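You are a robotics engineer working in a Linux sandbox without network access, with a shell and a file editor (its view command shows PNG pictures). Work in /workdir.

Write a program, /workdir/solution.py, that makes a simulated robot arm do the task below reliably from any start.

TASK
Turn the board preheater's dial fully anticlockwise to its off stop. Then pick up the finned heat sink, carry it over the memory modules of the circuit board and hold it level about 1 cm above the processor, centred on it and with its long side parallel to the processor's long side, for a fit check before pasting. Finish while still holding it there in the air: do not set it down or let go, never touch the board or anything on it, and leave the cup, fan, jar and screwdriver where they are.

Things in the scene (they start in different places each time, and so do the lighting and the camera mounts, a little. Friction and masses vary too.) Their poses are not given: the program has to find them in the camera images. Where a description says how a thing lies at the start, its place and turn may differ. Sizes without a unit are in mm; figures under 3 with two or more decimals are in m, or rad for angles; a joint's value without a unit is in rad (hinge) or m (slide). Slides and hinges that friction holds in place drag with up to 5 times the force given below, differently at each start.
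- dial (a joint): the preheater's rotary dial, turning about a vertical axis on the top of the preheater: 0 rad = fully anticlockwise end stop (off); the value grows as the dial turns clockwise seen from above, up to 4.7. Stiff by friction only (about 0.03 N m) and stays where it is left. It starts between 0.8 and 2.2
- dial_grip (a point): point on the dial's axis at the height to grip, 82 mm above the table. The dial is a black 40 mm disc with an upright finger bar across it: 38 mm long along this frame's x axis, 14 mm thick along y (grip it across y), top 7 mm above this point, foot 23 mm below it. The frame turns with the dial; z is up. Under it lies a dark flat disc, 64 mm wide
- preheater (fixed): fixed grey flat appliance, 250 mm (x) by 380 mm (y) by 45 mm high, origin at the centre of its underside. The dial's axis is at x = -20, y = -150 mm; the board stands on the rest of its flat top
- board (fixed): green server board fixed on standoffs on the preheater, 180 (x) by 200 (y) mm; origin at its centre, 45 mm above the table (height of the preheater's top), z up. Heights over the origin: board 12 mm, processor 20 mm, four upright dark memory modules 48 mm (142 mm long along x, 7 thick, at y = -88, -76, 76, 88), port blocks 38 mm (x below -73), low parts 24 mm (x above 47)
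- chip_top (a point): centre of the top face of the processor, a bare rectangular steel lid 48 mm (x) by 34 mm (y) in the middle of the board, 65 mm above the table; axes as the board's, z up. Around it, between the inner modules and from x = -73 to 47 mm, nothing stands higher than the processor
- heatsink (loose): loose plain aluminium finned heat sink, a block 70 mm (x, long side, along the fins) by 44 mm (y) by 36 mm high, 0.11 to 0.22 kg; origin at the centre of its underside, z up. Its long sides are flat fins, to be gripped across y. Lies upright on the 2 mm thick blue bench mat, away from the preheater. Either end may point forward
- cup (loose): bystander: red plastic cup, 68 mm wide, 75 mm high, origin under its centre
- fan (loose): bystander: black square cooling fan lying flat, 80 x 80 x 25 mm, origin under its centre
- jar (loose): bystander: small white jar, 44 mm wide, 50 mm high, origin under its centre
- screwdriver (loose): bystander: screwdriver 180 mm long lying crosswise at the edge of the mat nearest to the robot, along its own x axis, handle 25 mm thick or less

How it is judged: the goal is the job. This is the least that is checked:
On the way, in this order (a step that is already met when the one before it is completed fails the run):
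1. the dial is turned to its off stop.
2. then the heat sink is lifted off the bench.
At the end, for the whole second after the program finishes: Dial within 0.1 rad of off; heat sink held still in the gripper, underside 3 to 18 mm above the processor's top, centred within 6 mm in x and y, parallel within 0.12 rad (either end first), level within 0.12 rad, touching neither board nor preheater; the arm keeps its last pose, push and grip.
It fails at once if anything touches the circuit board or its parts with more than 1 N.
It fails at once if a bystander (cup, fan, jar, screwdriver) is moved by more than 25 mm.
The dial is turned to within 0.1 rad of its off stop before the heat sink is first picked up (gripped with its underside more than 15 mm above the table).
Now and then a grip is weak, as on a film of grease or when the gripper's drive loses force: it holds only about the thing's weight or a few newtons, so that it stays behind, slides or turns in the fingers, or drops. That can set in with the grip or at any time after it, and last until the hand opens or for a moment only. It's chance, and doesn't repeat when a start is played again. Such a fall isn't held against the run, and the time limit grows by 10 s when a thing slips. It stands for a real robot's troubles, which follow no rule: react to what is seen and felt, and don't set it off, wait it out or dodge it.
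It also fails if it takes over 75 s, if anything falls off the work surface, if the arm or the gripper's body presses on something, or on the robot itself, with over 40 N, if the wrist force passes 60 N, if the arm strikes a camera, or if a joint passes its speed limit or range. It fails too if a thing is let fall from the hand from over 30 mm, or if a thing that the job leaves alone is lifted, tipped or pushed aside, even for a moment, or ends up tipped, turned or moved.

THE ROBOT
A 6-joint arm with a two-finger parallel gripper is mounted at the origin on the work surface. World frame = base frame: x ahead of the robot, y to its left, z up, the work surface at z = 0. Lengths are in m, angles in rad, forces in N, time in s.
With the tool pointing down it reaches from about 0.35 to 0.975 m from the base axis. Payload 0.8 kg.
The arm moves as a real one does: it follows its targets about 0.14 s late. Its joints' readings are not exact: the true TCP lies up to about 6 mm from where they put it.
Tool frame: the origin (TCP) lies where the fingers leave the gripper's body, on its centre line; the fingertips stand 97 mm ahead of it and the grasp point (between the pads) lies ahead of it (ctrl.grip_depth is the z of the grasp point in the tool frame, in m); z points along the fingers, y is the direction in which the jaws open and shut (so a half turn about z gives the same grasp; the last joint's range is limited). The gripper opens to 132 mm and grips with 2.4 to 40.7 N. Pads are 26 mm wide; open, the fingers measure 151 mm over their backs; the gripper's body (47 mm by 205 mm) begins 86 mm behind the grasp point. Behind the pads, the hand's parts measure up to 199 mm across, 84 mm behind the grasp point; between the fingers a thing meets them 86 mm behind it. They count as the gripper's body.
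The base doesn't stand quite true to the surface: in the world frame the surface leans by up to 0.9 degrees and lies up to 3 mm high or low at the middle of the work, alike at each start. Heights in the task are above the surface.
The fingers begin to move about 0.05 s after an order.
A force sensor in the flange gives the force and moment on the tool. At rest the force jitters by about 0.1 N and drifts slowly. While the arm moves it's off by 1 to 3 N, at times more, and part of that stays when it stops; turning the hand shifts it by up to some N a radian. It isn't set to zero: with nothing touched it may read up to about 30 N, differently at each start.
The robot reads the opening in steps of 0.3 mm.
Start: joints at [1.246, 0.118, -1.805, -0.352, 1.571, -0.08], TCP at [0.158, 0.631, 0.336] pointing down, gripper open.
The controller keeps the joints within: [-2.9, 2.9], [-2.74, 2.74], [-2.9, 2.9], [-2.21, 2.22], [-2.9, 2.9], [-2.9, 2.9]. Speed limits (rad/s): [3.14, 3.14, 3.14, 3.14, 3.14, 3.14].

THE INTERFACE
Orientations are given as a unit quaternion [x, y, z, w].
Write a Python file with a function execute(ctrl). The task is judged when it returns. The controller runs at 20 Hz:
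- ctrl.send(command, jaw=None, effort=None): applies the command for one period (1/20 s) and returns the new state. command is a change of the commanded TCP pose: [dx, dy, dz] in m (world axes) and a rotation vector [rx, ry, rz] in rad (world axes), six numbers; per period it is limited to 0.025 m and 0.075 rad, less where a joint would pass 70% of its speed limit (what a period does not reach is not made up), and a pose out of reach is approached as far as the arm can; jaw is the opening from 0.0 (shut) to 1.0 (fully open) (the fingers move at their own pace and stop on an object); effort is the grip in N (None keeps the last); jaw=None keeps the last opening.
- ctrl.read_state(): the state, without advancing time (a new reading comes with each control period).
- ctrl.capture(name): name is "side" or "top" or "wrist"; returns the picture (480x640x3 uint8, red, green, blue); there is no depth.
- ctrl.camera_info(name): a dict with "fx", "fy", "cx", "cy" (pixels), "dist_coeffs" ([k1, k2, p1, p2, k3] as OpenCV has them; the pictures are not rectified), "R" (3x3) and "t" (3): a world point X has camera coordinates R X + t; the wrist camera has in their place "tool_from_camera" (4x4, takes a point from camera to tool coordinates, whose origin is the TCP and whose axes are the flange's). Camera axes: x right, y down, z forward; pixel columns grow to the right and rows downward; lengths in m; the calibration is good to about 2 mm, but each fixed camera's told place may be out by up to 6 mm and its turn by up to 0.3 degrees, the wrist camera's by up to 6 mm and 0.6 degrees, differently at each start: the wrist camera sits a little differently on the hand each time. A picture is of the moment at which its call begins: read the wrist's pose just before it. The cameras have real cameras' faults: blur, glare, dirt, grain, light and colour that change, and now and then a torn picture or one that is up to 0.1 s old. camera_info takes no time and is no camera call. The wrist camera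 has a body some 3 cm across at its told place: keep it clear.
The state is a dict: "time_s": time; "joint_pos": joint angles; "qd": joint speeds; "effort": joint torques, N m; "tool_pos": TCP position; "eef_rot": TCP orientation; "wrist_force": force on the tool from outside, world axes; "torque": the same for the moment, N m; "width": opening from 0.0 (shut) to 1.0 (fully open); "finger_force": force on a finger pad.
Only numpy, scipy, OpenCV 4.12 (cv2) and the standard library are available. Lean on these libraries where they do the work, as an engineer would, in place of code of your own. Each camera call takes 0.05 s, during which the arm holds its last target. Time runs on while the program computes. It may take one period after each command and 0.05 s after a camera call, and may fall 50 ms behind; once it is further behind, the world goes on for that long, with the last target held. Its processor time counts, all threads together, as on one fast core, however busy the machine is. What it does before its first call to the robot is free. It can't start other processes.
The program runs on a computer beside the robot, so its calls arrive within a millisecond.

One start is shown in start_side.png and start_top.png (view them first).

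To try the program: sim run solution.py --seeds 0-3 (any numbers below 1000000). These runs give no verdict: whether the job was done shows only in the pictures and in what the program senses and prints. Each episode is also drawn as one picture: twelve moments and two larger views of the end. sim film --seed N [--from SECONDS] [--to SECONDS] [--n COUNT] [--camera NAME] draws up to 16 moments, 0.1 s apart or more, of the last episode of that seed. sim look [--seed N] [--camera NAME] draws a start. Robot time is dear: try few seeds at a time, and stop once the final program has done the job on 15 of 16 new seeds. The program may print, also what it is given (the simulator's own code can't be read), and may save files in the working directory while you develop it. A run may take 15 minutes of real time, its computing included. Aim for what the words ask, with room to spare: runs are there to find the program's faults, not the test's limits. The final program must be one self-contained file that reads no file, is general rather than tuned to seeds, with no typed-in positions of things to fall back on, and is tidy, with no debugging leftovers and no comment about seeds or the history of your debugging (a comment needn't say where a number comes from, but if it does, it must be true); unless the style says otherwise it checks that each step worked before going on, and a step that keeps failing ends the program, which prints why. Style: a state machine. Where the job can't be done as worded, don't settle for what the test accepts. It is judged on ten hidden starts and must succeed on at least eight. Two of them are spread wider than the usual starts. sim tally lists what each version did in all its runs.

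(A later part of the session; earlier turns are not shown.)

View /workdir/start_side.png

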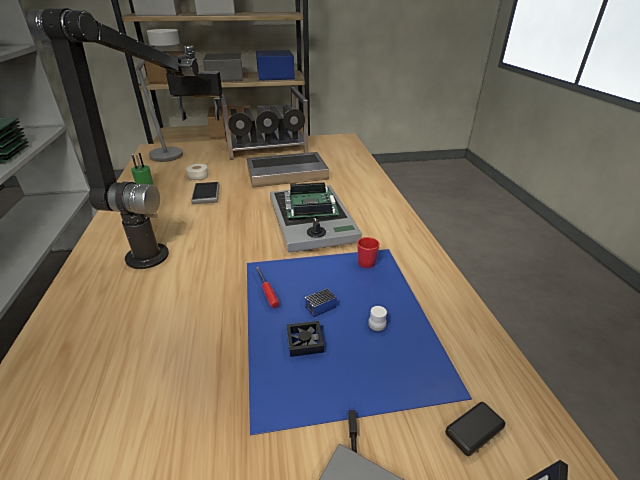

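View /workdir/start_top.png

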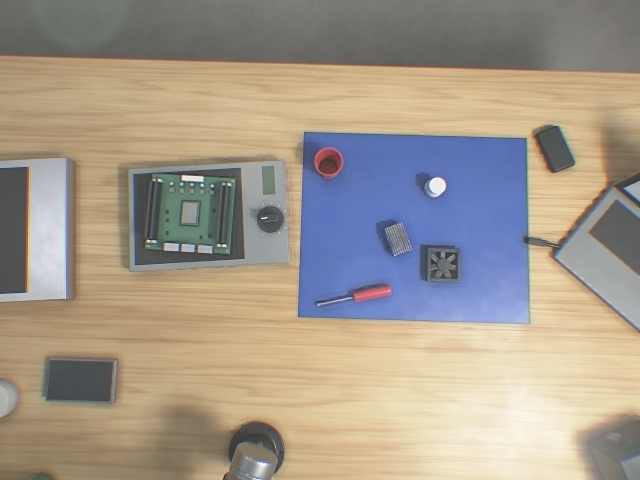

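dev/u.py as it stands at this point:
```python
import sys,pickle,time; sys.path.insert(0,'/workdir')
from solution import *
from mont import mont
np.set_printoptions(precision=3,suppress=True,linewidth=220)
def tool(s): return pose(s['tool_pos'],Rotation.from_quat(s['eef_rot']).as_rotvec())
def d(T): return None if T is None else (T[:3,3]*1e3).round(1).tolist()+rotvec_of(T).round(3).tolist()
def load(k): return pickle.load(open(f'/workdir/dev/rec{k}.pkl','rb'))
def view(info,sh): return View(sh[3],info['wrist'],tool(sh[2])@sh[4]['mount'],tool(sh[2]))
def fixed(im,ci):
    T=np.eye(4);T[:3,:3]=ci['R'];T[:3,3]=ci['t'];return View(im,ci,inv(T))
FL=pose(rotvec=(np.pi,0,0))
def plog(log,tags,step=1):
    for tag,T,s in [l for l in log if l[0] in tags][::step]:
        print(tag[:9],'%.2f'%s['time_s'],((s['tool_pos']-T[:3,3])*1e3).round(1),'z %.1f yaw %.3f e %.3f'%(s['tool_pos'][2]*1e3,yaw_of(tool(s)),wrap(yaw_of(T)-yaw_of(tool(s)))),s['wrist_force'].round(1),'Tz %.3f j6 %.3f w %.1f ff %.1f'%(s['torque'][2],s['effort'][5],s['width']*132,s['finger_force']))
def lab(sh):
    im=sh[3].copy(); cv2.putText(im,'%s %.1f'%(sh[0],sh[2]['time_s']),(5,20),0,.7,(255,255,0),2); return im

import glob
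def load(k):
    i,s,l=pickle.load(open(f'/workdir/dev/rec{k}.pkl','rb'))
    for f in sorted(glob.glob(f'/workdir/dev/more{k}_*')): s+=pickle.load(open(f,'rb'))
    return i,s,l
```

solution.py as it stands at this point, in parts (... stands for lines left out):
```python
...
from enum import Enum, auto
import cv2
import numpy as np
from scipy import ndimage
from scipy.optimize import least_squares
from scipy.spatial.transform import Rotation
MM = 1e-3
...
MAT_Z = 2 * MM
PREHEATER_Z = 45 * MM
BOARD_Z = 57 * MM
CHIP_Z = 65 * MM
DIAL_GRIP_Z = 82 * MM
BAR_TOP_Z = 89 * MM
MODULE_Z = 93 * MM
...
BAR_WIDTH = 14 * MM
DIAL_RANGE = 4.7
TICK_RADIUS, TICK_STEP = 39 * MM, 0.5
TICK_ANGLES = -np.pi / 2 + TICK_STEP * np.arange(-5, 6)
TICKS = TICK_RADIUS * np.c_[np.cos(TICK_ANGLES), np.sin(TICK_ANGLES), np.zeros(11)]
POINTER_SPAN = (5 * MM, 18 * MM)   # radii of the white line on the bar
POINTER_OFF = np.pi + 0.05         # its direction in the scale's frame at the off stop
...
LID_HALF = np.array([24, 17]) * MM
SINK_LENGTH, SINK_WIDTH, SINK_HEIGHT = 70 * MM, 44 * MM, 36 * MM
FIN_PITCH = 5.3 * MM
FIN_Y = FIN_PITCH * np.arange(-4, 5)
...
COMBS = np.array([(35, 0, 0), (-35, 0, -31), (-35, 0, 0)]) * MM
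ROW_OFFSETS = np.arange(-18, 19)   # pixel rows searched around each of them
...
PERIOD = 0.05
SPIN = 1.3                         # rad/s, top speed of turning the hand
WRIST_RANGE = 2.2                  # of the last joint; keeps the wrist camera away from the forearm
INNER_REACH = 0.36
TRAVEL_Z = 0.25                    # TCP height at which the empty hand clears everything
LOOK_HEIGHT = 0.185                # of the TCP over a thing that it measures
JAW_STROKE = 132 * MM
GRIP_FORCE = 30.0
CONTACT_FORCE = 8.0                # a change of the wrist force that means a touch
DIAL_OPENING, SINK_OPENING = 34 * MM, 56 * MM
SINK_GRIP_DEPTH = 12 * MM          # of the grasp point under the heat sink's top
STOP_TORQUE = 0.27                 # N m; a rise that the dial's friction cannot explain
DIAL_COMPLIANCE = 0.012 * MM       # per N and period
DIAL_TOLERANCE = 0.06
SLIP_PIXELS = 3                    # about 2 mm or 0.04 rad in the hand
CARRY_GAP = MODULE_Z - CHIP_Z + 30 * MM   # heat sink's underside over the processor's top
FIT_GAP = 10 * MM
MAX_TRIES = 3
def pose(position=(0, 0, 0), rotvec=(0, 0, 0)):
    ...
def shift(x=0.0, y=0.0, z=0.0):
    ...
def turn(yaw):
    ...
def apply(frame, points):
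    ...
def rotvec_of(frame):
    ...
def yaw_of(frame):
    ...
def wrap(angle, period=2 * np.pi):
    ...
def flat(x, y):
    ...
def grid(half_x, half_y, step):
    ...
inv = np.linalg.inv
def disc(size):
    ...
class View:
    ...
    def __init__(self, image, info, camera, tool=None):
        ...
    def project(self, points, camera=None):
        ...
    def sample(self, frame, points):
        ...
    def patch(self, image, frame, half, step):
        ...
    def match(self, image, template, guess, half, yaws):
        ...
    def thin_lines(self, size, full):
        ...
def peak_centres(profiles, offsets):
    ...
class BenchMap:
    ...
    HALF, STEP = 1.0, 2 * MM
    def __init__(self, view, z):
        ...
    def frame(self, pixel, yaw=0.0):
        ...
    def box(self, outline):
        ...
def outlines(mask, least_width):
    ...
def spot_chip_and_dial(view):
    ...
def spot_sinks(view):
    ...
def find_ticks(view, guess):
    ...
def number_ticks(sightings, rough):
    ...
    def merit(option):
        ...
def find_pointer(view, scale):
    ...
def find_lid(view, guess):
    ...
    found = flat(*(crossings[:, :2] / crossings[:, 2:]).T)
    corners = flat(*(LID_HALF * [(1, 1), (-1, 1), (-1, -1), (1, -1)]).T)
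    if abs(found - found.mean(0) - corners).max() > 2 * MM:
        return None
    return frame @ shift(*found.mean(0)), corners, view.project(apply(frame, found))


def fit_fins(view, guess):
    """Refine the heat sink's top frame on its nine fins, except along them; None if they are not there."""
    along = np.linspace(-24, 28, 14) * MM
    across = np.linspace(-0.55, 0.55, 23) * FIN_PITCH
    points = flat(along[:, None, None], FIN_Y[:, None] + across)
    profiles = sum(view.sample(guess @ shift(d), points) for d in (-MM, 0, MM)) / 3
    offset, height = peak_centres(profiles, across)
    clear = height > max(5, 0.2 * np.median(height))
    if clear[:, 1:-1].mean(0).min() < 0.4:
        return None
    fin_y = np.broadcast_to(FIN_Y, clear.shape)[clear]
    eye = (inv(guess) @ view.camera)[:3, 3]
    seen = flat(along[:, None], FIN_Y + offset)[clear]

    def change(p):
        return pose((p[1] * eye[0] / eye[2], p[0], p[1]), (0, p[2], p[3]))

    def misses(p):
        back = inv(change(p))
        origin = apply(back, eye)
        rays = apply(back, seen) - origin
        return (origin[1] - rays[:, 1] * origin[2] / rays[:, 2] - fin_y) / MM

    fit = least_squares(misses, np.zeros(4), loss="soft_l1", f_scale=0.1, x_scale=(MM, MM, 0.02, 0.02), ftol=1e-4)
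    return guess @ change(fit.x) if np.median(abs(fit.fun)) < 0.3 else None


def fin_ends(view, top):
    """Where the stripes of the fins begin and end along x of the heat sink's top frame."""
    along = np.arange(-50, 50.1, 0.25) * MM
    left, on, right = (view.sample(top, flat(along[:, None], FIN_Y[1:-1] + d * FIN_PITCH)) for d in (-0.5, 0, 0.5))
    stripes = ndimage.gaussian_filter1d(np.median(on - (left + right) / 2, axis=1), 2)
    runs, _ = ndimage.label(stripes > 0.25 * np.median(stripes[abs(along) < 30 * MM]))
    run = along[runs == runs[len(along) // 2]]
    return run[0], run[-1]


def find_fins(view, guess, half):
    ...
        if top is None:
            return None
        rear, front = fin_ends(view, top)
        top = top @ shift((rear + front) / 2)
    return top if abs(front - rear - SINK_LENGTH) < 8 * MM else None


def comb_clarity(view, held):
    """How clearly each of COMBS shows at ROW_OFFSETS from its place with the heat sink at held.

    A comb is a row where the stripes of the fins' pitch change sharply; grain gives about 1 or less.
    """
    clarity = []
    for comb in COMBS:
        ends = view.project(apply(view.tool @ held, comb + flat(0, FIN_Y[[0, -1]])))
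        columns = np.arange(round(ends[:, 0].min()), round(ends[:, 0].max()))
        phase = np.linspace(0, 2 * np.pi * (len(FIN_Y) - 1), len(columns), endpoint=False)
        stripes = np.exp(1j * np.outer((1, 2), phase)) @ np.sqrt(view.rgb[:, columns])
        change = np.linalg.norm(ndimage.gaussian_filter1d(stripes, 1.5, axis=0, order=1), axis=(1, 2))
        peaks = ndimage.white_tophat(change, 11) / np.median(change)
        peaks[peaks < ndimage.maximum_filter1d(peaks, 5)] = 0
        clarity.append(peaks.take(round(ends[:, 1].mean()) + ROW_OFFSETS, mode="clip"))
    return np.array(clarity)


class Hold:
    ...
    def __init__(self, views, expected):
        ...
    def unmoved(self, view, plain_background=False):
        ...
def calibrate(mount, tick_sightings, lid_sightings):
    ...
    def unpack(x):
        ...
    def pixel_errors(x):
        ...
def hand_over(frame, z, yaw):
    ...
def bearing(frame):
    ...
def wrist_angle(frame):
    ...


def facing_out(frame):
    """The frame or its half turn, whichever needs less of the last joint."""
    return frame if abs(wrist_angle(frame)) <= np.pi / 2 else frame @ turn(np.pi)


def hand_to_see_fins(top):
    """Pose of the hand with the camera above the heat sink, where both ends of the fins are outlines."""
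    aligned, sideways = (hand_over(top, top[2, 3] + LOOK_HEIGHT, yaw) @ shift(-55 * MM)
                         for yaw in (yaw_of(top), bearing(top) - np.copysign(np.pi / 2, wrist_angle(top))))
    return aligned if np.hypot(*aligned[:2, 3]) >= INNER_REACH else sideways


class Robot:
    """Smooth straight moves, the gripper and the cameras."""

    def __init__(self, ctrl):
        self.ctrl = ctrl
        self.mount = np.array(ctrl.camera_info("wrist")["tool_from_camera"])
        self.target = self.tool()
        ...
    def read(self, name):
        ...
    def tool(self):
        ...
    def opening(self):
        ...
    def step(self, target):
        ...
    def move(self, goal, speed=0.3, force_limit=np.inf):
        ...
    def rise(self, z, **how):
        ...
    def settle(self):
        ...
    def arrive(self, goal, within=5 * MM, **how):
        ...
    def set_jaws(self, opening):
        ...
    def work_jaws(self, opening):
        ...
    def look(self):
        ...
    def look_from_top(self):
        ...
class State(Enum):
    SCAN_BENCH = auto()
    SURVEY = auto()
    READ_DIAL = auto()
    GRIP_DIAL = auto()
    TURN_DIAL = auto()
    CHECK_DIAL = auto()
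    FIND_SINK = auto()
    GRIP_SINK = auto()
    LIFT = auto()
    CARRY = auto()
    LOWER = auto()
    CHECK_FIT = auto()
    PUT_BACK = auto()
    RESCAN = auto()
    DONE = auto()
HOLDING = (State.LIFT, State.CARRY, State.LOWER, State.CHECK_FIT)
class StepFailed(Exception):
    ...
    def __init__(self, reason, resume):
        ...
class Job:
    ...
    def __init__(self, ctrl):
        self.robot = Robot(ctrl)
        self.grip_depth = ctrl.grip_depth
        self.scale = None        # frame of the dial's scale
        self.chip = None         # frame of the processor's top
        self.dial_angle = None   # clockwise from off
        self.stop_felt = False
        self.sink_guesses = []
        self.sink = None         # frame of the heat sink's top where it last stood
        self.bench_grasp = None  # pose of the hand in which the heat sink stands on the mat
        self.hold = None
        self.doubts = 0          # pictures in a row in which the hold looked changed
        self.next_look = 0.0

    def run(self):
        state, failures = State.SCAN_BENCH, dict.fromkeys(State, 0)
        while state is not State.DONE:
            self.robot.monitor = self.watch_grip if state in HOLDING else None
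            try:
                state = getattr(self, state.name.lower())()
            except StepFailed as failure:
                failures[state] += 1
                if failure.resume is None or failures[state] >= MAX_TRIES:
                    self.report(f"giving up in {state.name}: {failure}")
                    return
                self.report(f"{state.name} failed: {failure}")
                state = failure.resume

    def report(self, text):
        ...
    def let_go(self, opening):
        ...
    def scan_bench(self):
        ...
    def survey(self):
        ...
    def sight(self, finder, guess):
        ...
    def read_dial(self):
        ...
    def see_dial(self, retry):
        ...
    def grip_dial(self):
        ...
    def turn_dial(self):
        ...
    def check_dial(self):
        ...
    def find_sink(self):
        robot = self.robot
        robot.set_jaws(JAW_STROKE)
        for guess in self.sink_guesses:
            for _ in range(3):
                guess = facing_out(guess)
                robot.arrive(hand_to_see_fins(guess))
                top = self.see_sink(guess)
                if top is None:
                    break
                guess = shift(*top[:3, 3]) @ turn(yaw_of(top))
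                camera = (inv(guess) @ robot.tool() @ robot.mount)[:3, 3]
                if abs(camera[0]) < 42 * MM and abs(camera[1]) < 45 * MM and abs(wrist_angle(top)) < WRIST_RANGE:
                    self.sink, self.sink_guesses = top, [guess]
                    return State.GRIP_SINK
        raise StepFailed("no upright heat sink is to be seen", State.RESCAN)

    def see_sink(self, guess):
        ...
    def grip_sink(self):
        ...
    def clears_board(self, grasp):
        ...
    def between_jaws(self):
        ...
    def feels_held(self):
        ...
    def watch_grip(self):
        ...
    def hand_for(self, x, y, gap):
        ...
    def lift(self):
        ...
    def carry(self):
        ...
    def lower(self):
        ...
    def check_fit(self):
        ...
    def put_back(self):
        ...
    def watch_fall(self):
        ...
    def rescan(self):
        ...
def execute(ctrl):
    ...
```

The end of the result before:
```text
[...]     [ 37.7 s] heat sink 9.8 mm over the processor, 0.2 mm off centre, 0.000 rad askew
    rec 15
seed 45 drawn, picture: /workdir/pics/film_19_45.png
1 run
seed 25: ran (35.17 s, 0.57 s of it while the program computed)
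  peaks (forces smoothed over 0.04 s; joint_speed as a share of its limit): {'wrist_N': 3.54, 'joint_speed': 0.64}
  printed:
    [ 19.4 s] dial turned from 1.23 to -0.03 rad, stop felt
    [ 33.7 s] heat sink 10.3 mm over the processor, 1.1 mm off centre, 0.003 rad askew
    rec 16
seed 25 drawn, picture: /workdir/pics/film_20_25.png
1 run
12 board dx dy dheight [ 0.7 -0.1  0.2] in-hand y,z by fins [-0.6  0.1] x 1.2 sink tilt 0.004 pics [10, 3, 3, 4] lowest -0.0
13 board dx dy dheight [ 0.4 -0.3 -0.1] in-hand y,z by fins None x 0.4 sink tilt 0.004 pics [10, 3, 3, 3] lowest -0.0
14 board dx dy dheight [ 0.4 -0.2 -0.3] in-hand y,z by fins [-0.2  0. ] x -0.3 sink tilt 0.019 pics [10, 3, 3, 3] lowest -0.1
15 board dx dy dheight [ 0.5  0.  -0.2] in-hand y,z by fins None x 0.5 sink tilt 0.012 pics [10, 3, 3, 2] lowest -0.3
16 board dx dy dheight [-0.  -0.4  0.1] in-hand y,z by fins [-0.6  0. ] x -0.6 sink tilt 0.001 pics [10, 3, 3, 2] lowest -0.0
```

```bash
cd /workdir; cat > dev/a16.py <<'E'
from u import *
out=[]
for k in map(int,sys.argv[1:]):
    info,shots,log=load(k); J=shots[-1][4]
    g=[s for s in shots if s[0]=='grip_sink']; f=[s for s in shots if s[0]=='find_sink']; v=view(info,g[-1])
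    c=comb_clarity(v,J['held'])
    print(k,'dz %.1f'%((J['held']-J['htop'])[2,3]*1e3),'vs plane %.1f'%(-1e3*(inv(J['scale'])@v.tool@J['htop'])[2,3]-7),c.max(1),ROW_OFFSETS[c.argmax(1)],'r %.3f'%np.hypot(*J['sink'][:2,3]))
    for s in f:
        v=view(info,s); G=shift(*J['sink'][:2,3],.038)@turn(yaw_of(J['sink'])); t=find_fins(v,G,.08); print('   ',d(t),t is not None and np.array(fin_ends(v,t))*1e3)
    out+=[lab(f[0]),lab(g[-1]),lab(shots[-2])]
mont(out)
E
python3 dev/a16.py 13 14 15 16
```

View /workdir/dev/m.png

```text
13 dz 3.5 vs plane 1.4 [37.686  4.599 56.299] [-1  5  5] r 0.630
    [594.5, -209.4, 39.0, 0.0, -0.004, 0.014] [-36.    36.25]
    [594.5, -209.5, 39.2, 0.0, -0.011, 0.013] [-36.    36.25]
    [594.8, -209.4, 39.6, 0.0, -0.004, 0.014] [-36.  36.]
14 dz 2.9 vs plane 2.4 [13.369  3.336 20.949] [2 3 6] r 0.423
    [395.1, -152.2, 32.8, 0.004, 0.028, -0.254] [-36.    36.25]
    [395.1, -152.2, 32.9, 0.002, 0.014, -0.254] [-36.  36.]
    [395.1, -152.2, 32.6, 0.002, 0.018, -0.255] [-36.  36.]
15 dz -0.9 vs plane 3.1 [ 9.317  4.187 39.   ] [-1  1  0] r 0.655
    [615.5, -223.3, 38.0, 0.008, -0.019, 0.836] [-35.5  35.5]
    [615.8, -223.1, 38.2, 0.005, -0.011, 0.837] [-35.75  35.75]
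16 dz 0.5 vs plane 1.3 [21.453  1.226 14.518] [-1 -2  1] r 0.491
    [354.6, -340.0, 39.6, -0.0, -0.0, -1.151] [-36.25  36.25]
    [354.7, -340.1, 39.7, -0.001, -0.001, -1.152] [-36.25  36.  ]
```

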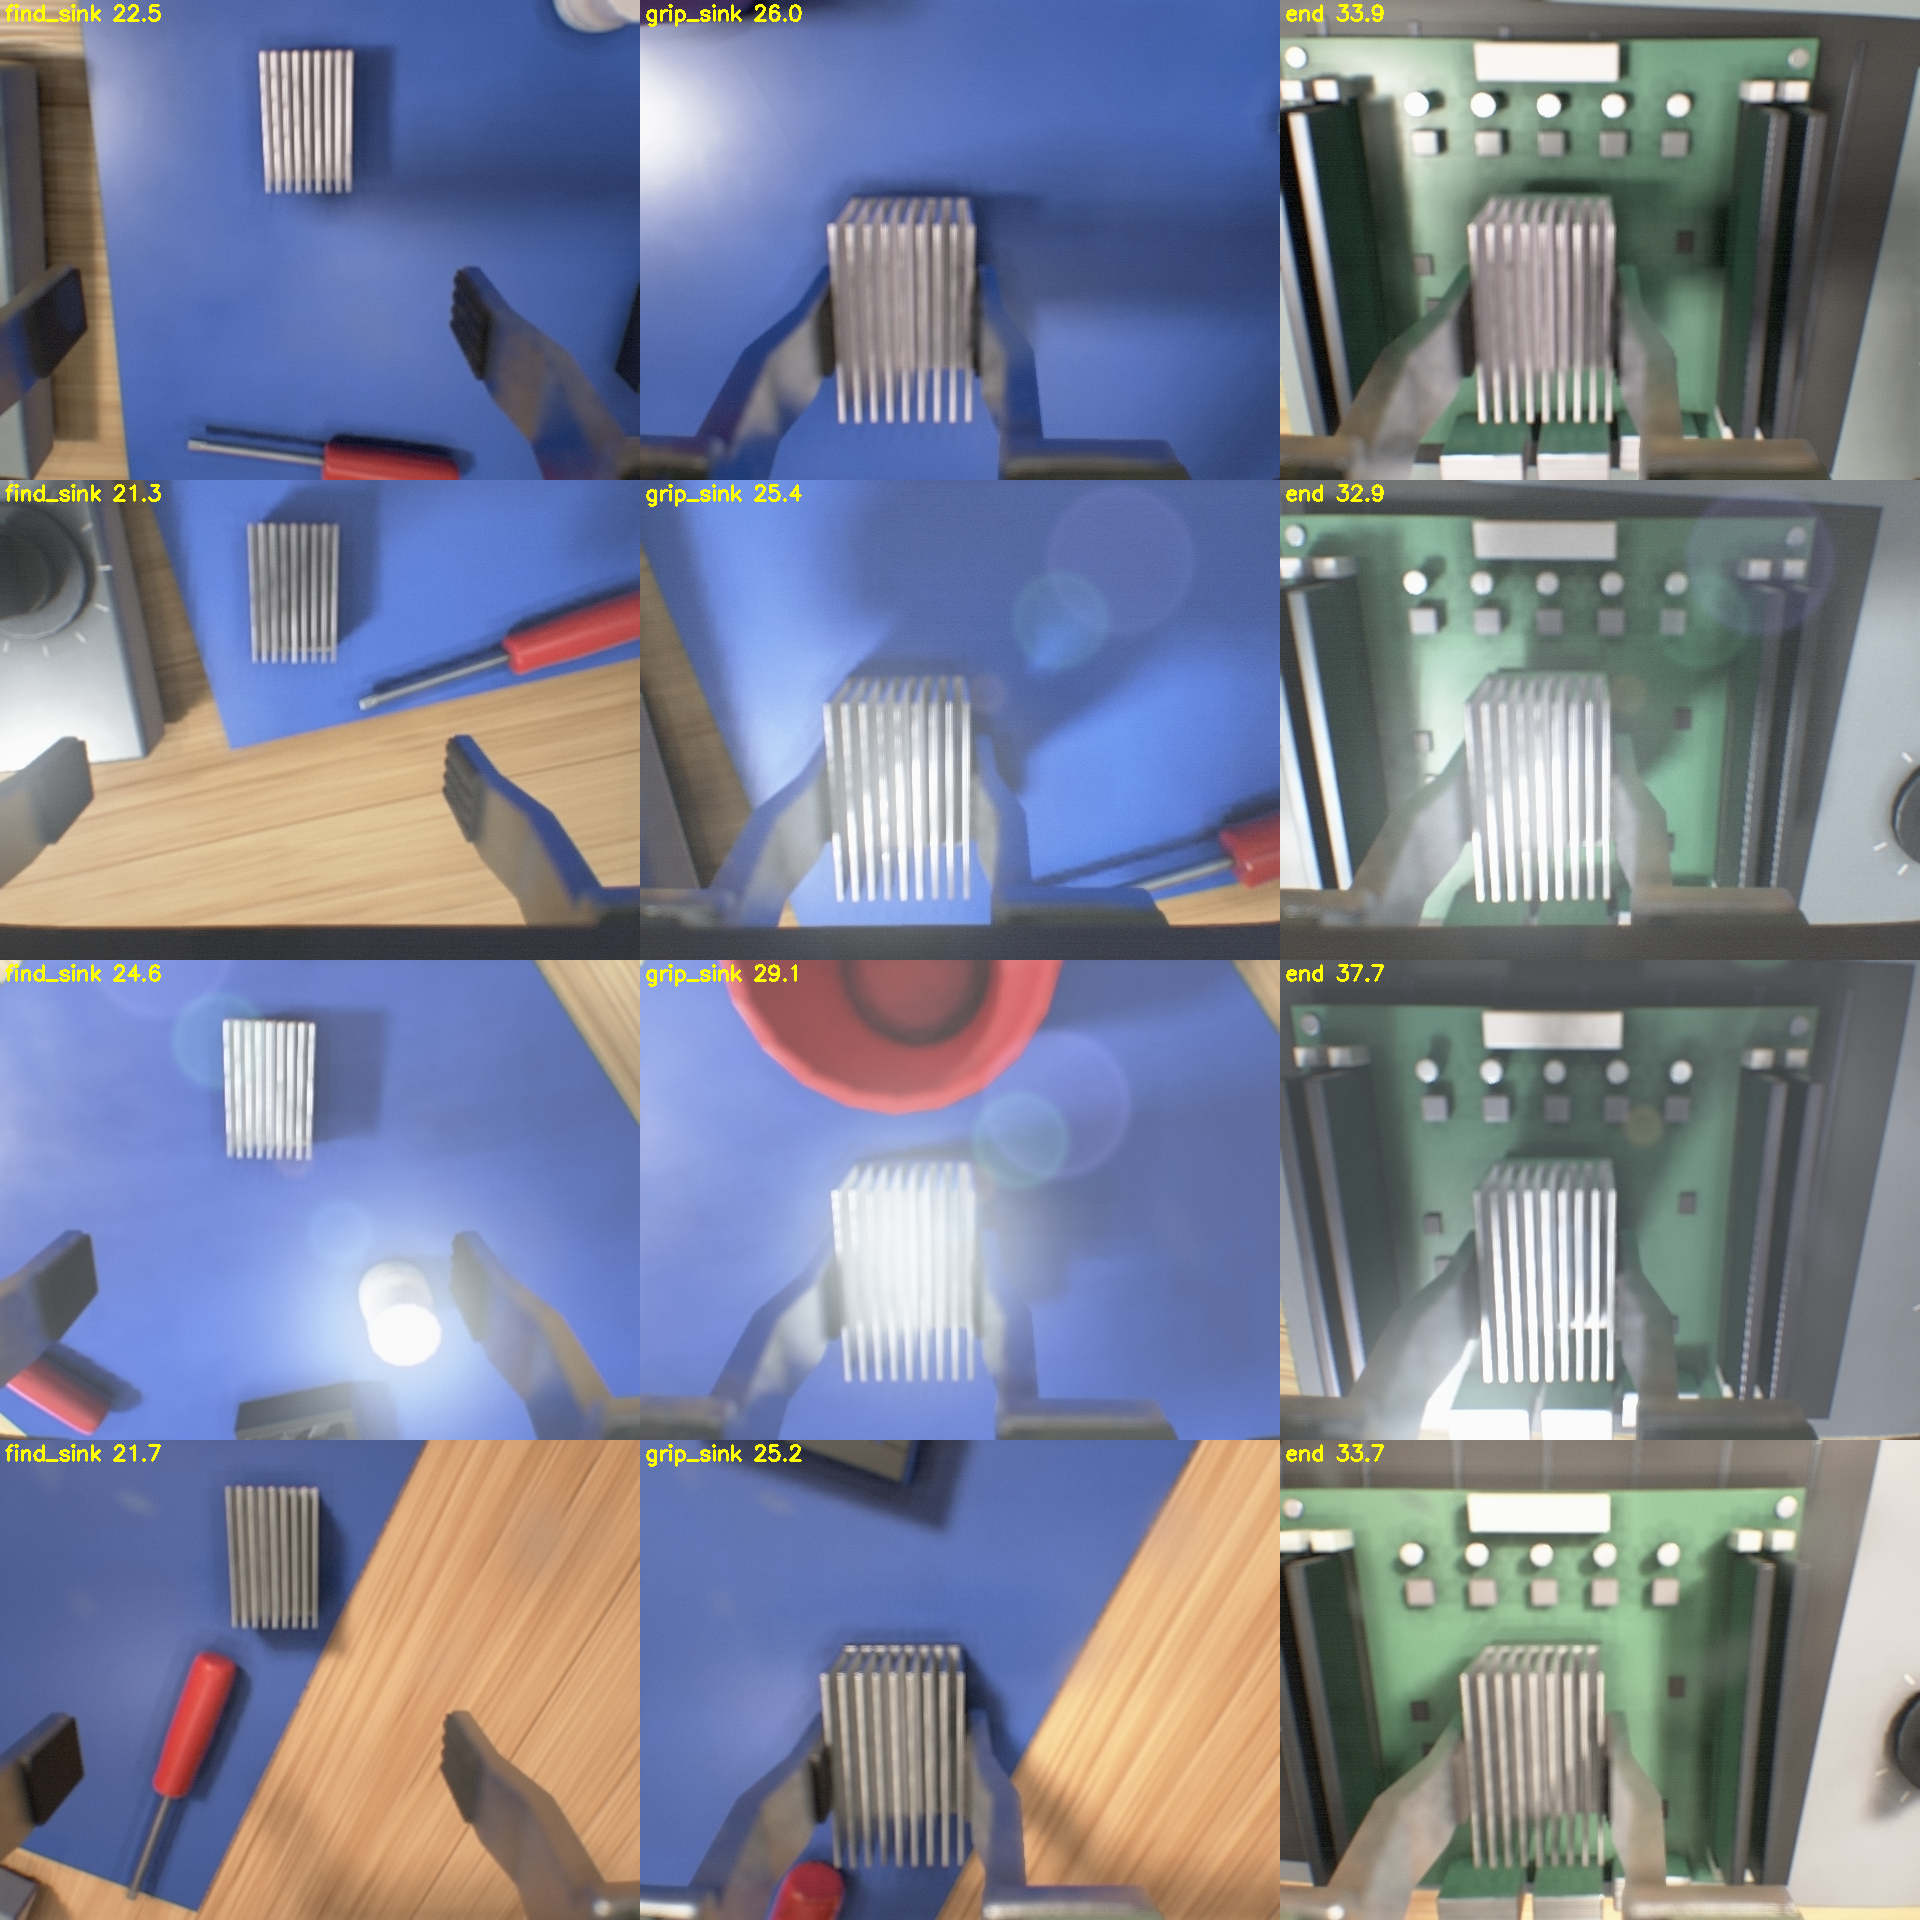

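```bash
cd /workdir; cat > dev/a17.py <<'E'
from u import *
rng=np.random.default_rng(0)
for k in (0,2,3,4,5,6,7,8,9,10,11,12,13,14,15,16):
    info,shots,log=load(k); J=shots[-1][4]; s=[s for s in shots if s[0]=='find_sink'][-1]; v=view(info,s); o=[]
    for i in range(14):
        G=shift(*J['sink'][:2,3]+rng.uniform(-.025,.025,2),.038+rng.uniform(-.006,.006))@turn(rng.uniform(-3,3)); t=find_fins(v,G,.08)
        o.append('None' if t is None else '%.1f'%(1e3*np.linalg.norm((t-J['sink'])[:2,3])))
    print(k,*o)
E
python3 dev/a17.py
python3 - <<'E'
s=open('solution.py').read()
a=s.index("def fin_ends"); b=s.index("def comb_clarity")
s=s[:a]+'''def ridges(view, top, along, fin_y):
    """How much brighter than the gaps beside them lines along x of the heat sink's top frame are."""
    left, on, right = (view.sample(top, flat(along[:, None], fin_y + d * FIN_PITCH)) for d in (-0.5, 0, 0.5))
    return on - (left + right) / 2


def count_off_fins(view, top):
    """The frame moved across by whole fins so that it covers all of them."""
    slots = FIN_PITCH * np.arange(-6, 7)
    strength = np.sqrt(np.median(ridges(view, top, np.arange(-30, 31) * MM, slots), axis=0).clip(0))
    return top @ shift(y=slots[np.convolve(strength, np.ones(len(FIN_Y)), "same").argmax()])


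def fin_ends(view, top):
    """Where the stripes of the fins begin and end along x of the heat sink's top frame."""
    along = np.arange(-50, 50.1, 0.25) * MM
    stripes = ndimage.gaussian_filter1d(np.median(ridges(view, top, along, FIN_Y[1:-1]), axis=1), 2)
    runs, _ = ndimage.label(stripes > 0.25 * np.median(stripes[abs(along) < 30 * MM]))
    run = along[runs == runs[len(along) // 2]]
    return run[0], run[-1]


def find_fins(view, guess, half):
    """The top frame of the upright heat sink within half of guess and near its plane, or None."""
    x, y = grid(SINK_LENGTH / 2 + 4 * MM, SINK_WIDTH / 2 + 6 * MM, MM)
    template = np.cos(2 * np.pi * y / FIN_PITCH) * (abs(x) <= SINK_LENGTH / 2) * (abs(y) <= 4.75 * FIN_PITCH)
    top = view.match(view.thin_lines(13, 40), template, guess, half, np.linspace(-np.pi / 2, np.pi / 2, 81))
    for _ in range(2):
        top = fit_fins(view, count_off_fins(view, top))
        if top is None:
            return None
        rear, front = fin_ends(view, top)
        top = top @ shift((rear + front) / 2)
    return top if abs(front - rear - SINK_LENGTH) < 6 * MM else None


'''+s[b:]
a=s.index("def hand_to_see_fins"); b=s.index("class Robot:")
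s=s[:a]+'''def hands_to_see_fins(top):
    """Poses of the hand with the camera above the heat sink, where both ends of the fins are outlines."""
    side = np.copysign(np.pi / 2, wrist_angle(top))
    choices = ((yaw_of(top), 55 * MM), (bearing(top) - side, 62 * MM), (bearing(top) + side, 55 * MM))
    hands = [hand_over(top, top[2, 3] + LOOK_HEIGHT, yaw) @ shift(-back) for yaw, back in choices]
    return hands if np.hypot(*hands[0][:2, 3]) >= INNER_REACH else hands[1:]


'''+s[b:]
for a,b in [("                robot.arrive(hand_to_see_fins(guess))\n","                hands = hands_to_see_fins(guess)\n                robot.arrive(hands[self.failures[State.FIND_SINK] % len(hands)])   # glare changes with the view\n"),
("state, failures = State.SCAN_BENCH, dict.fromkeys(State, 0)","state = State.SCAN_BENCH"),
("                failures[state] += 1","                self.failures[state] += 1"),("or failures[state]","or self.failures[state]"),
("        self.scale = None  ","        self.failures = dict.fromkeys(State, 0)\n        self.scale = None  "),
("def fit_fins(view, guess):","def fit_fins(view, guess):"),
]:
    assert a in s,a; s=s.replace(a,b)
open('solution.py','w').write(s)
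E
echo after; python3 dev/a17.py
```

```bash
cd /workdir; sed -n '/state machine$/,$p' solution.py; awk 'length>120' solution.py; python3 -m pyflakes solution.py
```

```text
0 0.2 0.2 0.2 0.4 0.3 0.4 0.2 0.3 0.3 0.2 5.4 0.2 0.2 0.3
2 5.3 5.3 5.3 5.3 0.2 5.3 5.3 5.3 5.3 5.3 5.3 5.3 0.3 0.2
3 0.3 0.3 0.2 0.3 0.3 0.2 0.3 0.3 5.4 0.2 0.4 0.3 0.3 0.3
4 0.1 0.1 0.0 0.1 0.1 5.3 0.1 0.1 0.1 0.1 0.0 0.0 0.1 0.0
5 0.0 0.0 0.1 0.0 0.0 0.0 0.0 0.1 0.1 0.1 0.0 0.0 0.0 0.0
6 0.2 0.2 0.0 0.1 0.1 5.3 0.1 0.1 0.1 0.1 0.0 5.3 0.1 0.1
7 0.8 0.9 0.8 0.8 0.8 0.8 0.9 0.8 0.9 4.5 0.8 0.9 0.8 0.9
8 0.0 0.1 0.1 0.0 0.0 0.1 0.0 0.1 0.0 0.0 0.1 0.1 0.0 0.1
9 5.3 5.3 0.1 0.1 5.3 0.0 0.1 0.1 0.1 0.1 0.0 0.0 5.3 0.2
10 5.3 5.3 0.1 0.1 0.1 0.1 0.1 0.0 0.0 0.0 0.0 0.0 0.1 0.0
11 0.0 0.0 0.1 0.0 0.1 0.0 0.0 0.2 0.1 0.0 0.1 0.1 0.0 0.1
12 5.3 0.0 0.0 0.1 5.3 5.3 0.0 0.0 0.0 0.1 0.0 0.0 0.0 0.0
13 0.0 0.1 5.3 0.0 0.0 0.0 0.0 5.3 0.2 0.1 0.0 0.1 0.1 0.1
14 0.1 0.0 0.2 0.1 0.1 0.1 0.1 0.1 0.1 0.1 0.0 0.1 0.1 0.1
15 0.1 5.4 0.1 0.0 0.1 0.1 0.1 5.4 0.0 5.4 0.2 0.0 0.0 0.2
16 0.0 0.0 0.1 0.0 0.1 0.0 0.0 0.0 0.0 0.0 0.0 0.0 0.0 0.0
after
0 0.2 0.2 0.2 0.4 0.3 0.4 0.2 0.3 0.3 0.2 0.4 0.2 0.2 0.3
2 5.3 5.3 5.3 5.3 5.3 5.3 5.3 5.3 5.3 5.3 5.3 5.3 5.3 5.3
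3 0.3 0.3 0.2 0.3 0.3 0.2 0.3 0.3 0.3 0.2 0.4 0.3 0.3 0.3
4 0.1 0.1 0.0 0.1 0.1 0.1 0.1 0.1 0.1 0.1 0.0 0.0 0.1 0.0
5 0.0 0.0 0.1 0.0 0.0 0.0 0.0 0.1 0.1 0.1 0.0 0.0 0.0 0.0
6 0.2 0.2 0.0 0.1 0.1 0.2 0.1 0.1 0.1 0.1 0.0 0.1 0.1 0.1
7 0.8 0.9 0.8 0.8 0.8 0.8 0.9 0.8 0.9 0.8 0.8 0.9 0.8 0.9
8 0.0 0.1 0.1 0.0 0.0 0.1 0.0 0.1 0.0 0.0 0.1 0.1 0.0 0.1
9 0.1 0.1 0.1 0.1 0.1 0.0 0.1 0.1 0.1 0.1 0.0 0.0 0.1 0.2
10 0.1 0.0 0.1 0.1 0.1 0.1 0.1 0.0 0.0 0.0 0.0 0.0 0.1 0.0
11 0.0 0.0 0.1 0.0 0.1 0.0 0.0 0.2 0.1 0.0 0.1 0.1 0.0 0.1
12 0.0 0.0 0.0 0.1 0.1 0.0 0.0 0.0 0.0 0.1 0.0 0.0 0.0 0.0
13 0.0 0.1 0.0 0.0 0.0 0.0 0.0 0.0 0.2 0.1 0.0 0.1 0.1 0.1
14 0.1 0.0 0.2 0.1 0.1 0.1 0.1 0.1 0.1 0.1 0.0 0.1 0.1 0.1
15 0.1 0.1 0.1 0.0 0.1 0.1 0.1 0.1 0.0 0.1 0.2 0.0 0.0 0.2
16 0.0 0.0 0.1 0.0 0.1 0.0 0.0 0.0 0.0 0.0 0.0 0.0 0.0 0.0
```

```text
# ----------------------------------------------------------- state machine

class State(Enum):
    SCAN_BENCH = auto()
    SURVEY = auto()
    READ_DIAL = auto()
    GRIP_DIAL = auto()
    TURN_DIAL = auto()
    CHECK_DIAL = auto()
    FIND_SINK = auto()
    GRIP_SINK = auto()
    LIFT = auto()
    CARRY = auto()
    LOWER = auto()
    CHECK_FIT = auto()
    PUT_BACK = auto()
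    RESCAN = auto()
    DONE = auto()


HOLDING = (State.LIFT, State.CARRY, State.LOWER, State.CHECK_FIT)


class StepFailed(Exception):
    """A step's check failed. The job goes on from the state resume, or ends if that is None."""

    def __init__(self, reason, resume):
        super().__init__(reason)
        self.resume = resume


class Job:
    """Each state has a method of its name, which returns the next state or raises StepFailed."""

    def __init__(self, ctrl):
        self.robot = Robot(ctrl)
        self.grip_depth = ctrl.grip_depth
        self.failures = dict.fromkeys(State, 0)
        self.scale = None        # frame of the dial's scale
        self.chip = None         # frame of the processor's top
        self.dial_angle = None   # clockwise from off
        self.stop_felt = False
        self.sink_guesses = []
        self.sink = None         # frame of the heat sink's top where it last stood
        self.bench_grasp = None  # pose of the hand in which the heat sink stands on the mat
        self.hold = None
        self.doubts = 0          # pictures in a row in which the hold looked changed
        self.next_look = 0.0

    def run(self):
        state = State.SCAN_BENCH
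        while state is not State.DONE:
            self.robot.monitor = self.watch_grip if state in HOLDING else None
            try:
                state = getattr(self, state.name.lower())()
            except StepFailed as failure:
                self.failures[state] += 1
                if failure.resume is None or self.failures[state] >= MAX_TRIES:
                    self.report(f"giving up in {state.name}: {failure}")
                    return
                self.report(f"{state.name} failed: {failure}")
                state = failure.resume

    def report(self, text):
        print(f"[{self.robot.read('time_s'):5.1f} s] {text}")

    def let_go(self, opening):
        """Open the jaws and rise clear."""
        self.robot.work_jaws(opening)
        self.robot.rise(PREHEATER_Z + LOOK_HEIGHT)

    # The preheater and the board

    def scan_bench(self):
        view = self.robot.look_from_top()
        found = spot_chip_and_dial(view)
        if found is None:
            raise StepFailed("the top camera shows no board with a dial beside it", State.SCAN_BENCH)
        self.chip, self.scale = found
        self.sink_guesses = spot_sinks(view)
        return State.SURVEY

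    def survey(self):
        """See the processor from two places, and the scale with the hand turned three ways."""
        robot = self.robot
        lids, ticks = [], []
        for x, y in ((-0.02, 0.05), (-0.02, -0.06), (-0.06, 0), (0.02, 0)):
            robot.arrive(hand_over(self.chip @ shift(x, y), TRAVEL_Z, yaw_of(facing_out(self.chip))), speed=0.42)
            if seen := self.sight(find_lid, self.chip):
                lids.append(seen)
            if len(lids) == 2:
                break
        for wrist in (-0.7, 0.4, 1.5, 2.1, 1.0, -0.2):
            robot.arrive(hand_over(self.scale, PREHEATER_Z + LOOK_HEIGHT, bearing(self.scale) - wrist))
            if seen := self.sight(find_ticks, ticks[0][1] if ticks else self.scale):
                ticks.append(seen)
            if len(ticks) == 3:
                break
        ticks = number_ticks(ticks, self.scale)
        if not lids or len(ticks) < 2:
            raise StepFailed("the wrist camera does not find both processor and dial", State.SURVEY)
        mount, scale, chip, error = calibrate(robot.mount, ticks, lids)
        if error > 0.8:
            raise StepFailed(f"the pictures disagree by {error:.1f} pixels", State.SURVEY)
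        robot.mount, self.scale, self.chip = mount, scale, chip
        return State.READ_DIAL

    def sight(self, finder, guess):
        """A sighting that two pictures agree on, as any one may be torn; or None."""
        earlier = []
        for _ in range(4):
            view = self.robot.look()
            found = finder(view, guess)
            if found is None:
                continue
            pixels = dict(zip(map(tuple, found[1]), found[2]))
            for other in earlier:
                gaps = [np.linalg.norm(pixels[point] - other[point]) for point in pixels if point in other]
                if len(gaps) >= 4 and max(gaps) < 2:
                    return view, *found
            earlier.append(pixels)
        return None

    # The dial

    def read_dial(self):
        self.dial_angle = self.see_dial(State.READ_DIAL)
        return State.GRIP_DIAL

    def see_dial(self, retry):
        robot = self.robot
        robot.set_jaws(JAW_STROKE)
        above = hand_over(self.scale, PREHEATER_Z + LOOK_HEIGHT, yaw_of(robot.target))
        for back in (0, 0.03, 0.06):
            robot.arrive(above @ shift(-back))
            pointers = [find_pointer(robot.look(), self.scale) for _ in range(3)]
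            angles = [wrap(POINTER_OFF - pointer - DIAL_RANGE / 2) + DIAL_RANGE / 2
                      for pointer in pointers if pointer is not None]
            if len(angles) >= 2 and np.diff(sorted(angles)).min() < 0.05:
                return np.median(angles)
        raise StepFailed("the dial's pointer is not to be seen", retry)

    def grip_dial(self):
        robot = self.robot
        bar = self.scale @ shift(z=DIAL_GRIP_Z - PREHEATER_Z) @ turn(POINTER_OFF - self.dial_angle)
        # Turning anticlockwise lowers the last joint's angle, so start as high as its range allows.
        wrist = WRIST_RANGE - (WRIST_RANGE - wrist_angle(bar)) % np.pi
        grasp = hand_over(bar, bar[2, 3] + self.grip_depth, bearing(bar) - wrist)
        robot.set_jaws(DIAL_OPENING)
        robot.arrive(shift(z=32 * MM) @ grasp, within=3 * MM)
        if not robot.move(grasp, speed=0.07, force_limit=CONTACT_FORCE):
            self.let_go(DIAL_OPENING)
            raise StepFailed("the fingers met something on the way down to the dial", State.READ_DIAL)
        robot.arrive(grasp, within=MM)
        if abs(robot.work_jaws(0) - BAR_WIDTH) > 4 * MM:
            self.let_go(DIAL_OPENING)
            raise StepFailed("the jaws did not close across the dial's bar", State.READ_DIAL)
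        return State.TURN_DIAL

    def turn_dial(self):
        """Turn until the stop is felt, the grip gives way or the last joint runs out of range."""
        robot = self.robot
        rest, torques = robot.read("wrist_force"), [robot.read("torque")[2]]
        stroke = min(max(self.dial_angle, 0) + 0.3, wrist_angle(robot.target) + WRIST_RANGE)
        turned, self.stop_felt = 0.0, False
        while turned < stroke and not self.stop_felt:
            # Gently from the start, and again where the stop is due.
            angle = PERIOD * np.clip(4 * min(turned, self.dial_angle - 0.1 - turned), 0.25, 1.0)
            # Give way to the push of turning a little off the dial's axis, beyond the sensor's own shift.
            push = robot.read("wrist_force") - rest
            give = DIAL_COMPLIANCE * (push - np.clip(push, -3, 3))
            robot.step(shift(*give) @ robot.target @ turn(-angle))   # the tool's z points down
            turned += angle
            if robot.opening() > BAR_WIDTH + 5 * MM or np.linalg.norm(push) > 30:
                break
            torques.append(robot.read("torque")[2])
            self.stop_felt = max(torques[-7:]) - torques[-1] > STOP_TORQUE
        robot.step(robot.target @ turn(0.04))   # ease off before letting go
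        self.let_go(DIAL_OPENING)
        return State.CHECK_DIAL

    def check_dial(self):
        """The dial is off on two signs of three: the stop was felt, it looks off, it turns no further."""
        before, self.dial_angle = self.dial_angle, self.see_dial(State.CHECK_DIAL)
        signs = (self.stop_felt, abs(self.dial_angle) < DIAL_TOLERANCE, abs(self.dial_angle - before) < DIAL_TOLERANCE)
        outcome = (f"dial turned from {before:.2f} to {self.dial_angle:.2f} rad, "
                   f"stop {'felt' if self.stop_felt else 'not felt'}")
        if np.count_nonzero(signs) >= 2:
            self.report(outcome)
            return State.FIND_SINK
        if wrist_angle(self.robot.target) < 0.1 - WRIST_RANGE and self.dial_angle < before - 0.5:
            return State.GRIP_DIAL   # a long turn takes two strokes
        raise StepFailed(outcome, State.GRIP_DIAL)

    # Picking up the heat sink

    def find_sink(self):
        robot = self.robot
        robot.set_jaws(JAW_STROKE)
        for guess in self.sink_guesses:
            for _ in range(3):
                guess = facing_out(guess)
                hands = hands_to_see_fins(guess)
                robot.arrive(hands[self.failures[State.FIND_SINK] % len(hands)])   # glare changes with the view
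                top = self.see_sink(guess)
                if top is None:
                    break
                guess = shift(*top[:3, 3]) @ turn(yaw_of(top))
                camera = (inv(guess) @ robot.tool() @ robot.mount)[:3, 3]
                if abs(camera[0]) < 42 * MM and abs(camera[1]) < 45 * MM and abs(wrist_angle(top)) < WRIST_RANGE:
                    self.sink, self.sink_guesses = top, [guess]
                    return State.GRIP_SINK
        raise StepFailed("no upright heat sink is to be seen", State.RESCAN)

    def see_sink(self, guess):
        """The heat sink's top frame as two pictures agree on it, or None."""
        earlier = []
        for half in (0.08, 0.14, 0.14, 0.08):
            top = find_fins(self.robot.look(), earlier[-1] if earlier else guess, 0.06 if earlier else half)
            if top is not None:
                if any(np.all(abs(top - other)[:3, 3] < (1.5 * MM, 1.5 * MM, 4 * MM)) for other in earlier):
                    return top
                earlier.append(top)
        return None

    def grip_sink(self):
        robot = self.robot
        grasp = hand_over(self.sink, self.sink[2, 3] - SINK_GRIP_DEPTH + self.grip_depth, yaw_of(self.sink))
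        fell_askew = self.bench_grasp is not None and self.sink[2, 2] < np.cos(0.12)
        if fell_askew or not self.clears_board(grasp):
            raise StepFailed("the heat sink lies askew or too near the board's parts to be gripped safely", None)
        robot.set_jaws(SINK_OPENING)
        robot.arrive(shift(z=90 * MM) @ grasp, within=MM)
        if not robot.move(grasp, speed=0.1, force_limit=CONTACT_FORCE):
            self.let_go(SINK_OPENING)
            raise StepFailed("the fingers met something on the way down to the heat sink", State.FIND_SINK)
        robot.settle()
        robot.work_jaws(0)
        seat = (inv(robot.tool()) @ self.sink)[:3, 3]
        self.hold = Hold([robot.look() for _ in range(3)], pose((seat[0], 0, seat[2]), (np.pi, 0, 0)))
        self.doubts = 0
        if not self.feels_held():
            self.let_go(SINK_OPENING)
            raise StepFailed("the jaws have no firm grip across the heat sink", State.FIND_SINK)
        if np.linalg.norm((self.hold.top - self.hold.expected)[:3, 3]) > 10 * MM:
            self.let_go(SINK_OPENING)
            raise StepFailed("the heat sink does not sit in the jaws as planned", State.FIND_SINK)
        if self.bench_grasp is None:
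            self.bench_grasp = grasp
        return State.LIFT

    def clears_board(self, grasp):
        """Whether the open fingers stay off the board, or in the clear area around the processor."""
        corners = flat(np.c_[[-16, 16]] * MM, np.array([-1, 1]) * (SINK_OPENING / 2 + 15 * MM))
        x, y, _ = apply(inv(self.chip) @ grasp, corners).reshape(-1, 3).T
        return (np.all((abs(x) > 95 * MM) | (abs(y) > 105 * MM))
                or np.all((x > -73 * MM) & (x < 47 * MM) & (abs(y) < 72 * MM)))

    # Holding it

    def between_jaws(self):
        return abs(self.robot.opening() - SINK_WIDTH) < 5 * MM

    def feels_held(self):
        return self.between_jaws() and self.robot.read("finger_force") > GRIP_FORCE / 3

    def watch_grip(self):
        """Feel the grip every period and look at it a few times a second, more often when in doubt."""
        robot = self.robot
        if not self.between_jaws():
            raise StepFailed("the heat sink is gone from the jaws", State.PUT_BACK)
        if not self.feels_held():
            raise StepFailed("the grip has lost its force", State.PUT_BACK)
        if self.doubts or robot.read("time_s") >= self.next_look:
            self.doubts = 0 if self.hold.unmoved(robot.look()) else self.doubts + 1
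            self.next_look = robot.read("time_s") + 0.24
            if self.doubts >= 3:
                raise StepFailed("the heat sink has moved in the jaws", State.PUT_BACK)

    def hand_for(self, x, y, gap):
        """Pose of the hand that holds the heat sink's underside at a place over the processor."""
        return facing_out(self.chip @ shift(x, y, gap + SINK_HEIGHT)) @ inv(self.hold.top)

    def lift(self):
        self.robot.rise(self.hand_for(0, 0, CARRY_GAP)[2, 3], speed=0.15)
        return State.CARRY

    def carry(self):
        """Go over the nearer memory modules, and from there measure the processor again, under load."""
        side = np.sign((inv(self.chip) @ self.sink)[1, 3])
        self.robot.arrive(self.hand_for(-50 * MM, side * 76 * MM, CARRY_GAP))
        if seen := self.sight(find_lid, self.chip):
            change = (inv(self.chip) @ seen[1])[:3, 3]
            if np.linalg.norm(change) < 5 * MM:
                self.chip = self.chip @ shift(*change / 2)
        return State.LOWER

    def lower(self):
        self.robot.move(self.hand_for(0, 0, CARRY_GAP), speed=0.15)
        self.robot.arrive(self.hand_for(0, 0, FIT_GAP), within=MM, speed=0.07)
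        return State.CHECK_FIT

    def check_fit(self):
        robot = self.robot
        robot.arrive(self.hand_for(0, 0, FIT_GAP), within=MM)
        if sum(self.hold.unmoved(robot.look(), plain_background=True) for _ in range(3)) < 2 or not self.feels_held():
            raise StepFailed("the heat sink is not as it was gripped", State.PUT_BACK)
        underside = inv(facing_out(self.chip)) @ robot.tool() @ self.hold.top @ shift(z=-SINK_HEIGHT)
        x, y, gap = underside[:3, 3]
        skew = np.linalg.norm(rotvec_of(underside))
        outcome = (f"heat sink {gap / MM:.1f} mm over the processor, "
                   f"{np.hypot(x, y) / MM:.1f} mm off centre, {skew:.3f} rad askew")
        if max(abs(x), abs(y), abs(gap - FIT_GAP)) > 2 * MM or skew > 0.04:
            raise StepFailed(outcome, State.CHECK_FIT)
        self.report(outcome)
        return State.DONE

    # After a slip

    def put_back(self):
        """Stand a slipping heat sink on the mat again for a fresh grip, or note where it fell."""
        robot = self.robot
        robot.monitor = self.watch_fall
        if self.between_jaws():
            if np.linalg.norm((robot.target - self.bench_grasp)[:2, 3]) > 5 * MM:
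                carry_z = self.hand_for(0, 0, CARRY_GAP)[2, 3]
                robot.rise(carry_z)
                robot.arrive(hand_over(self.bench_grasp, carry_z, yaw_of(self.bench_grasp)))
            if robot.target[2, 3] > self.bench_grasp[2, 3] + 30 * MM:
                robot.move(shift(z=30 * MM) @ self.bench_grasp, speed=0.15)
            robot.move(self.bench_grasp, speed=0.04, force_limit=CONTACT_FORCE)
            robot.settle()
        robot.monitor = None
        below = shift(*robot.tool()[:2, 3], SINK_HEIGHT) @ turn(yaw_of(robot.target))
        from_chip = np.linalg.norm((below - self.chip)[:2, 3])
        levels = [CHIP_Z] if from_chip < 0.12 else [MAT_Z, PREHEATER_Z] if from_chip < 0.3 else [MAT_Z]
        self.sink_guesses = [shift(z=level) @ below for level in levels]
        self.let_go(SINK_OPENING)
        return State.FIND_SINK

    def watch_fall(self):
        if not self.between_jaws():
            raise StepFailed("the heat sink fell on the way back", State.PUT_BACK)

    def rescan(self):
        """Take the arm out of the top camera's view of the mat and look there again."""
        self.robot.rise(TRAVEL_Z)
        self.robot.arrive(hand_over(self.chip, TRAVEL_Z, bearing(self.chip)))
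        self.sink_guesses = spot_sinks(self.robot.look_from_top())
        return State.FIND_SINK


def execute(ctrl):
    cv2.setNumThreads(1)
    Job(ctrl).run()
```

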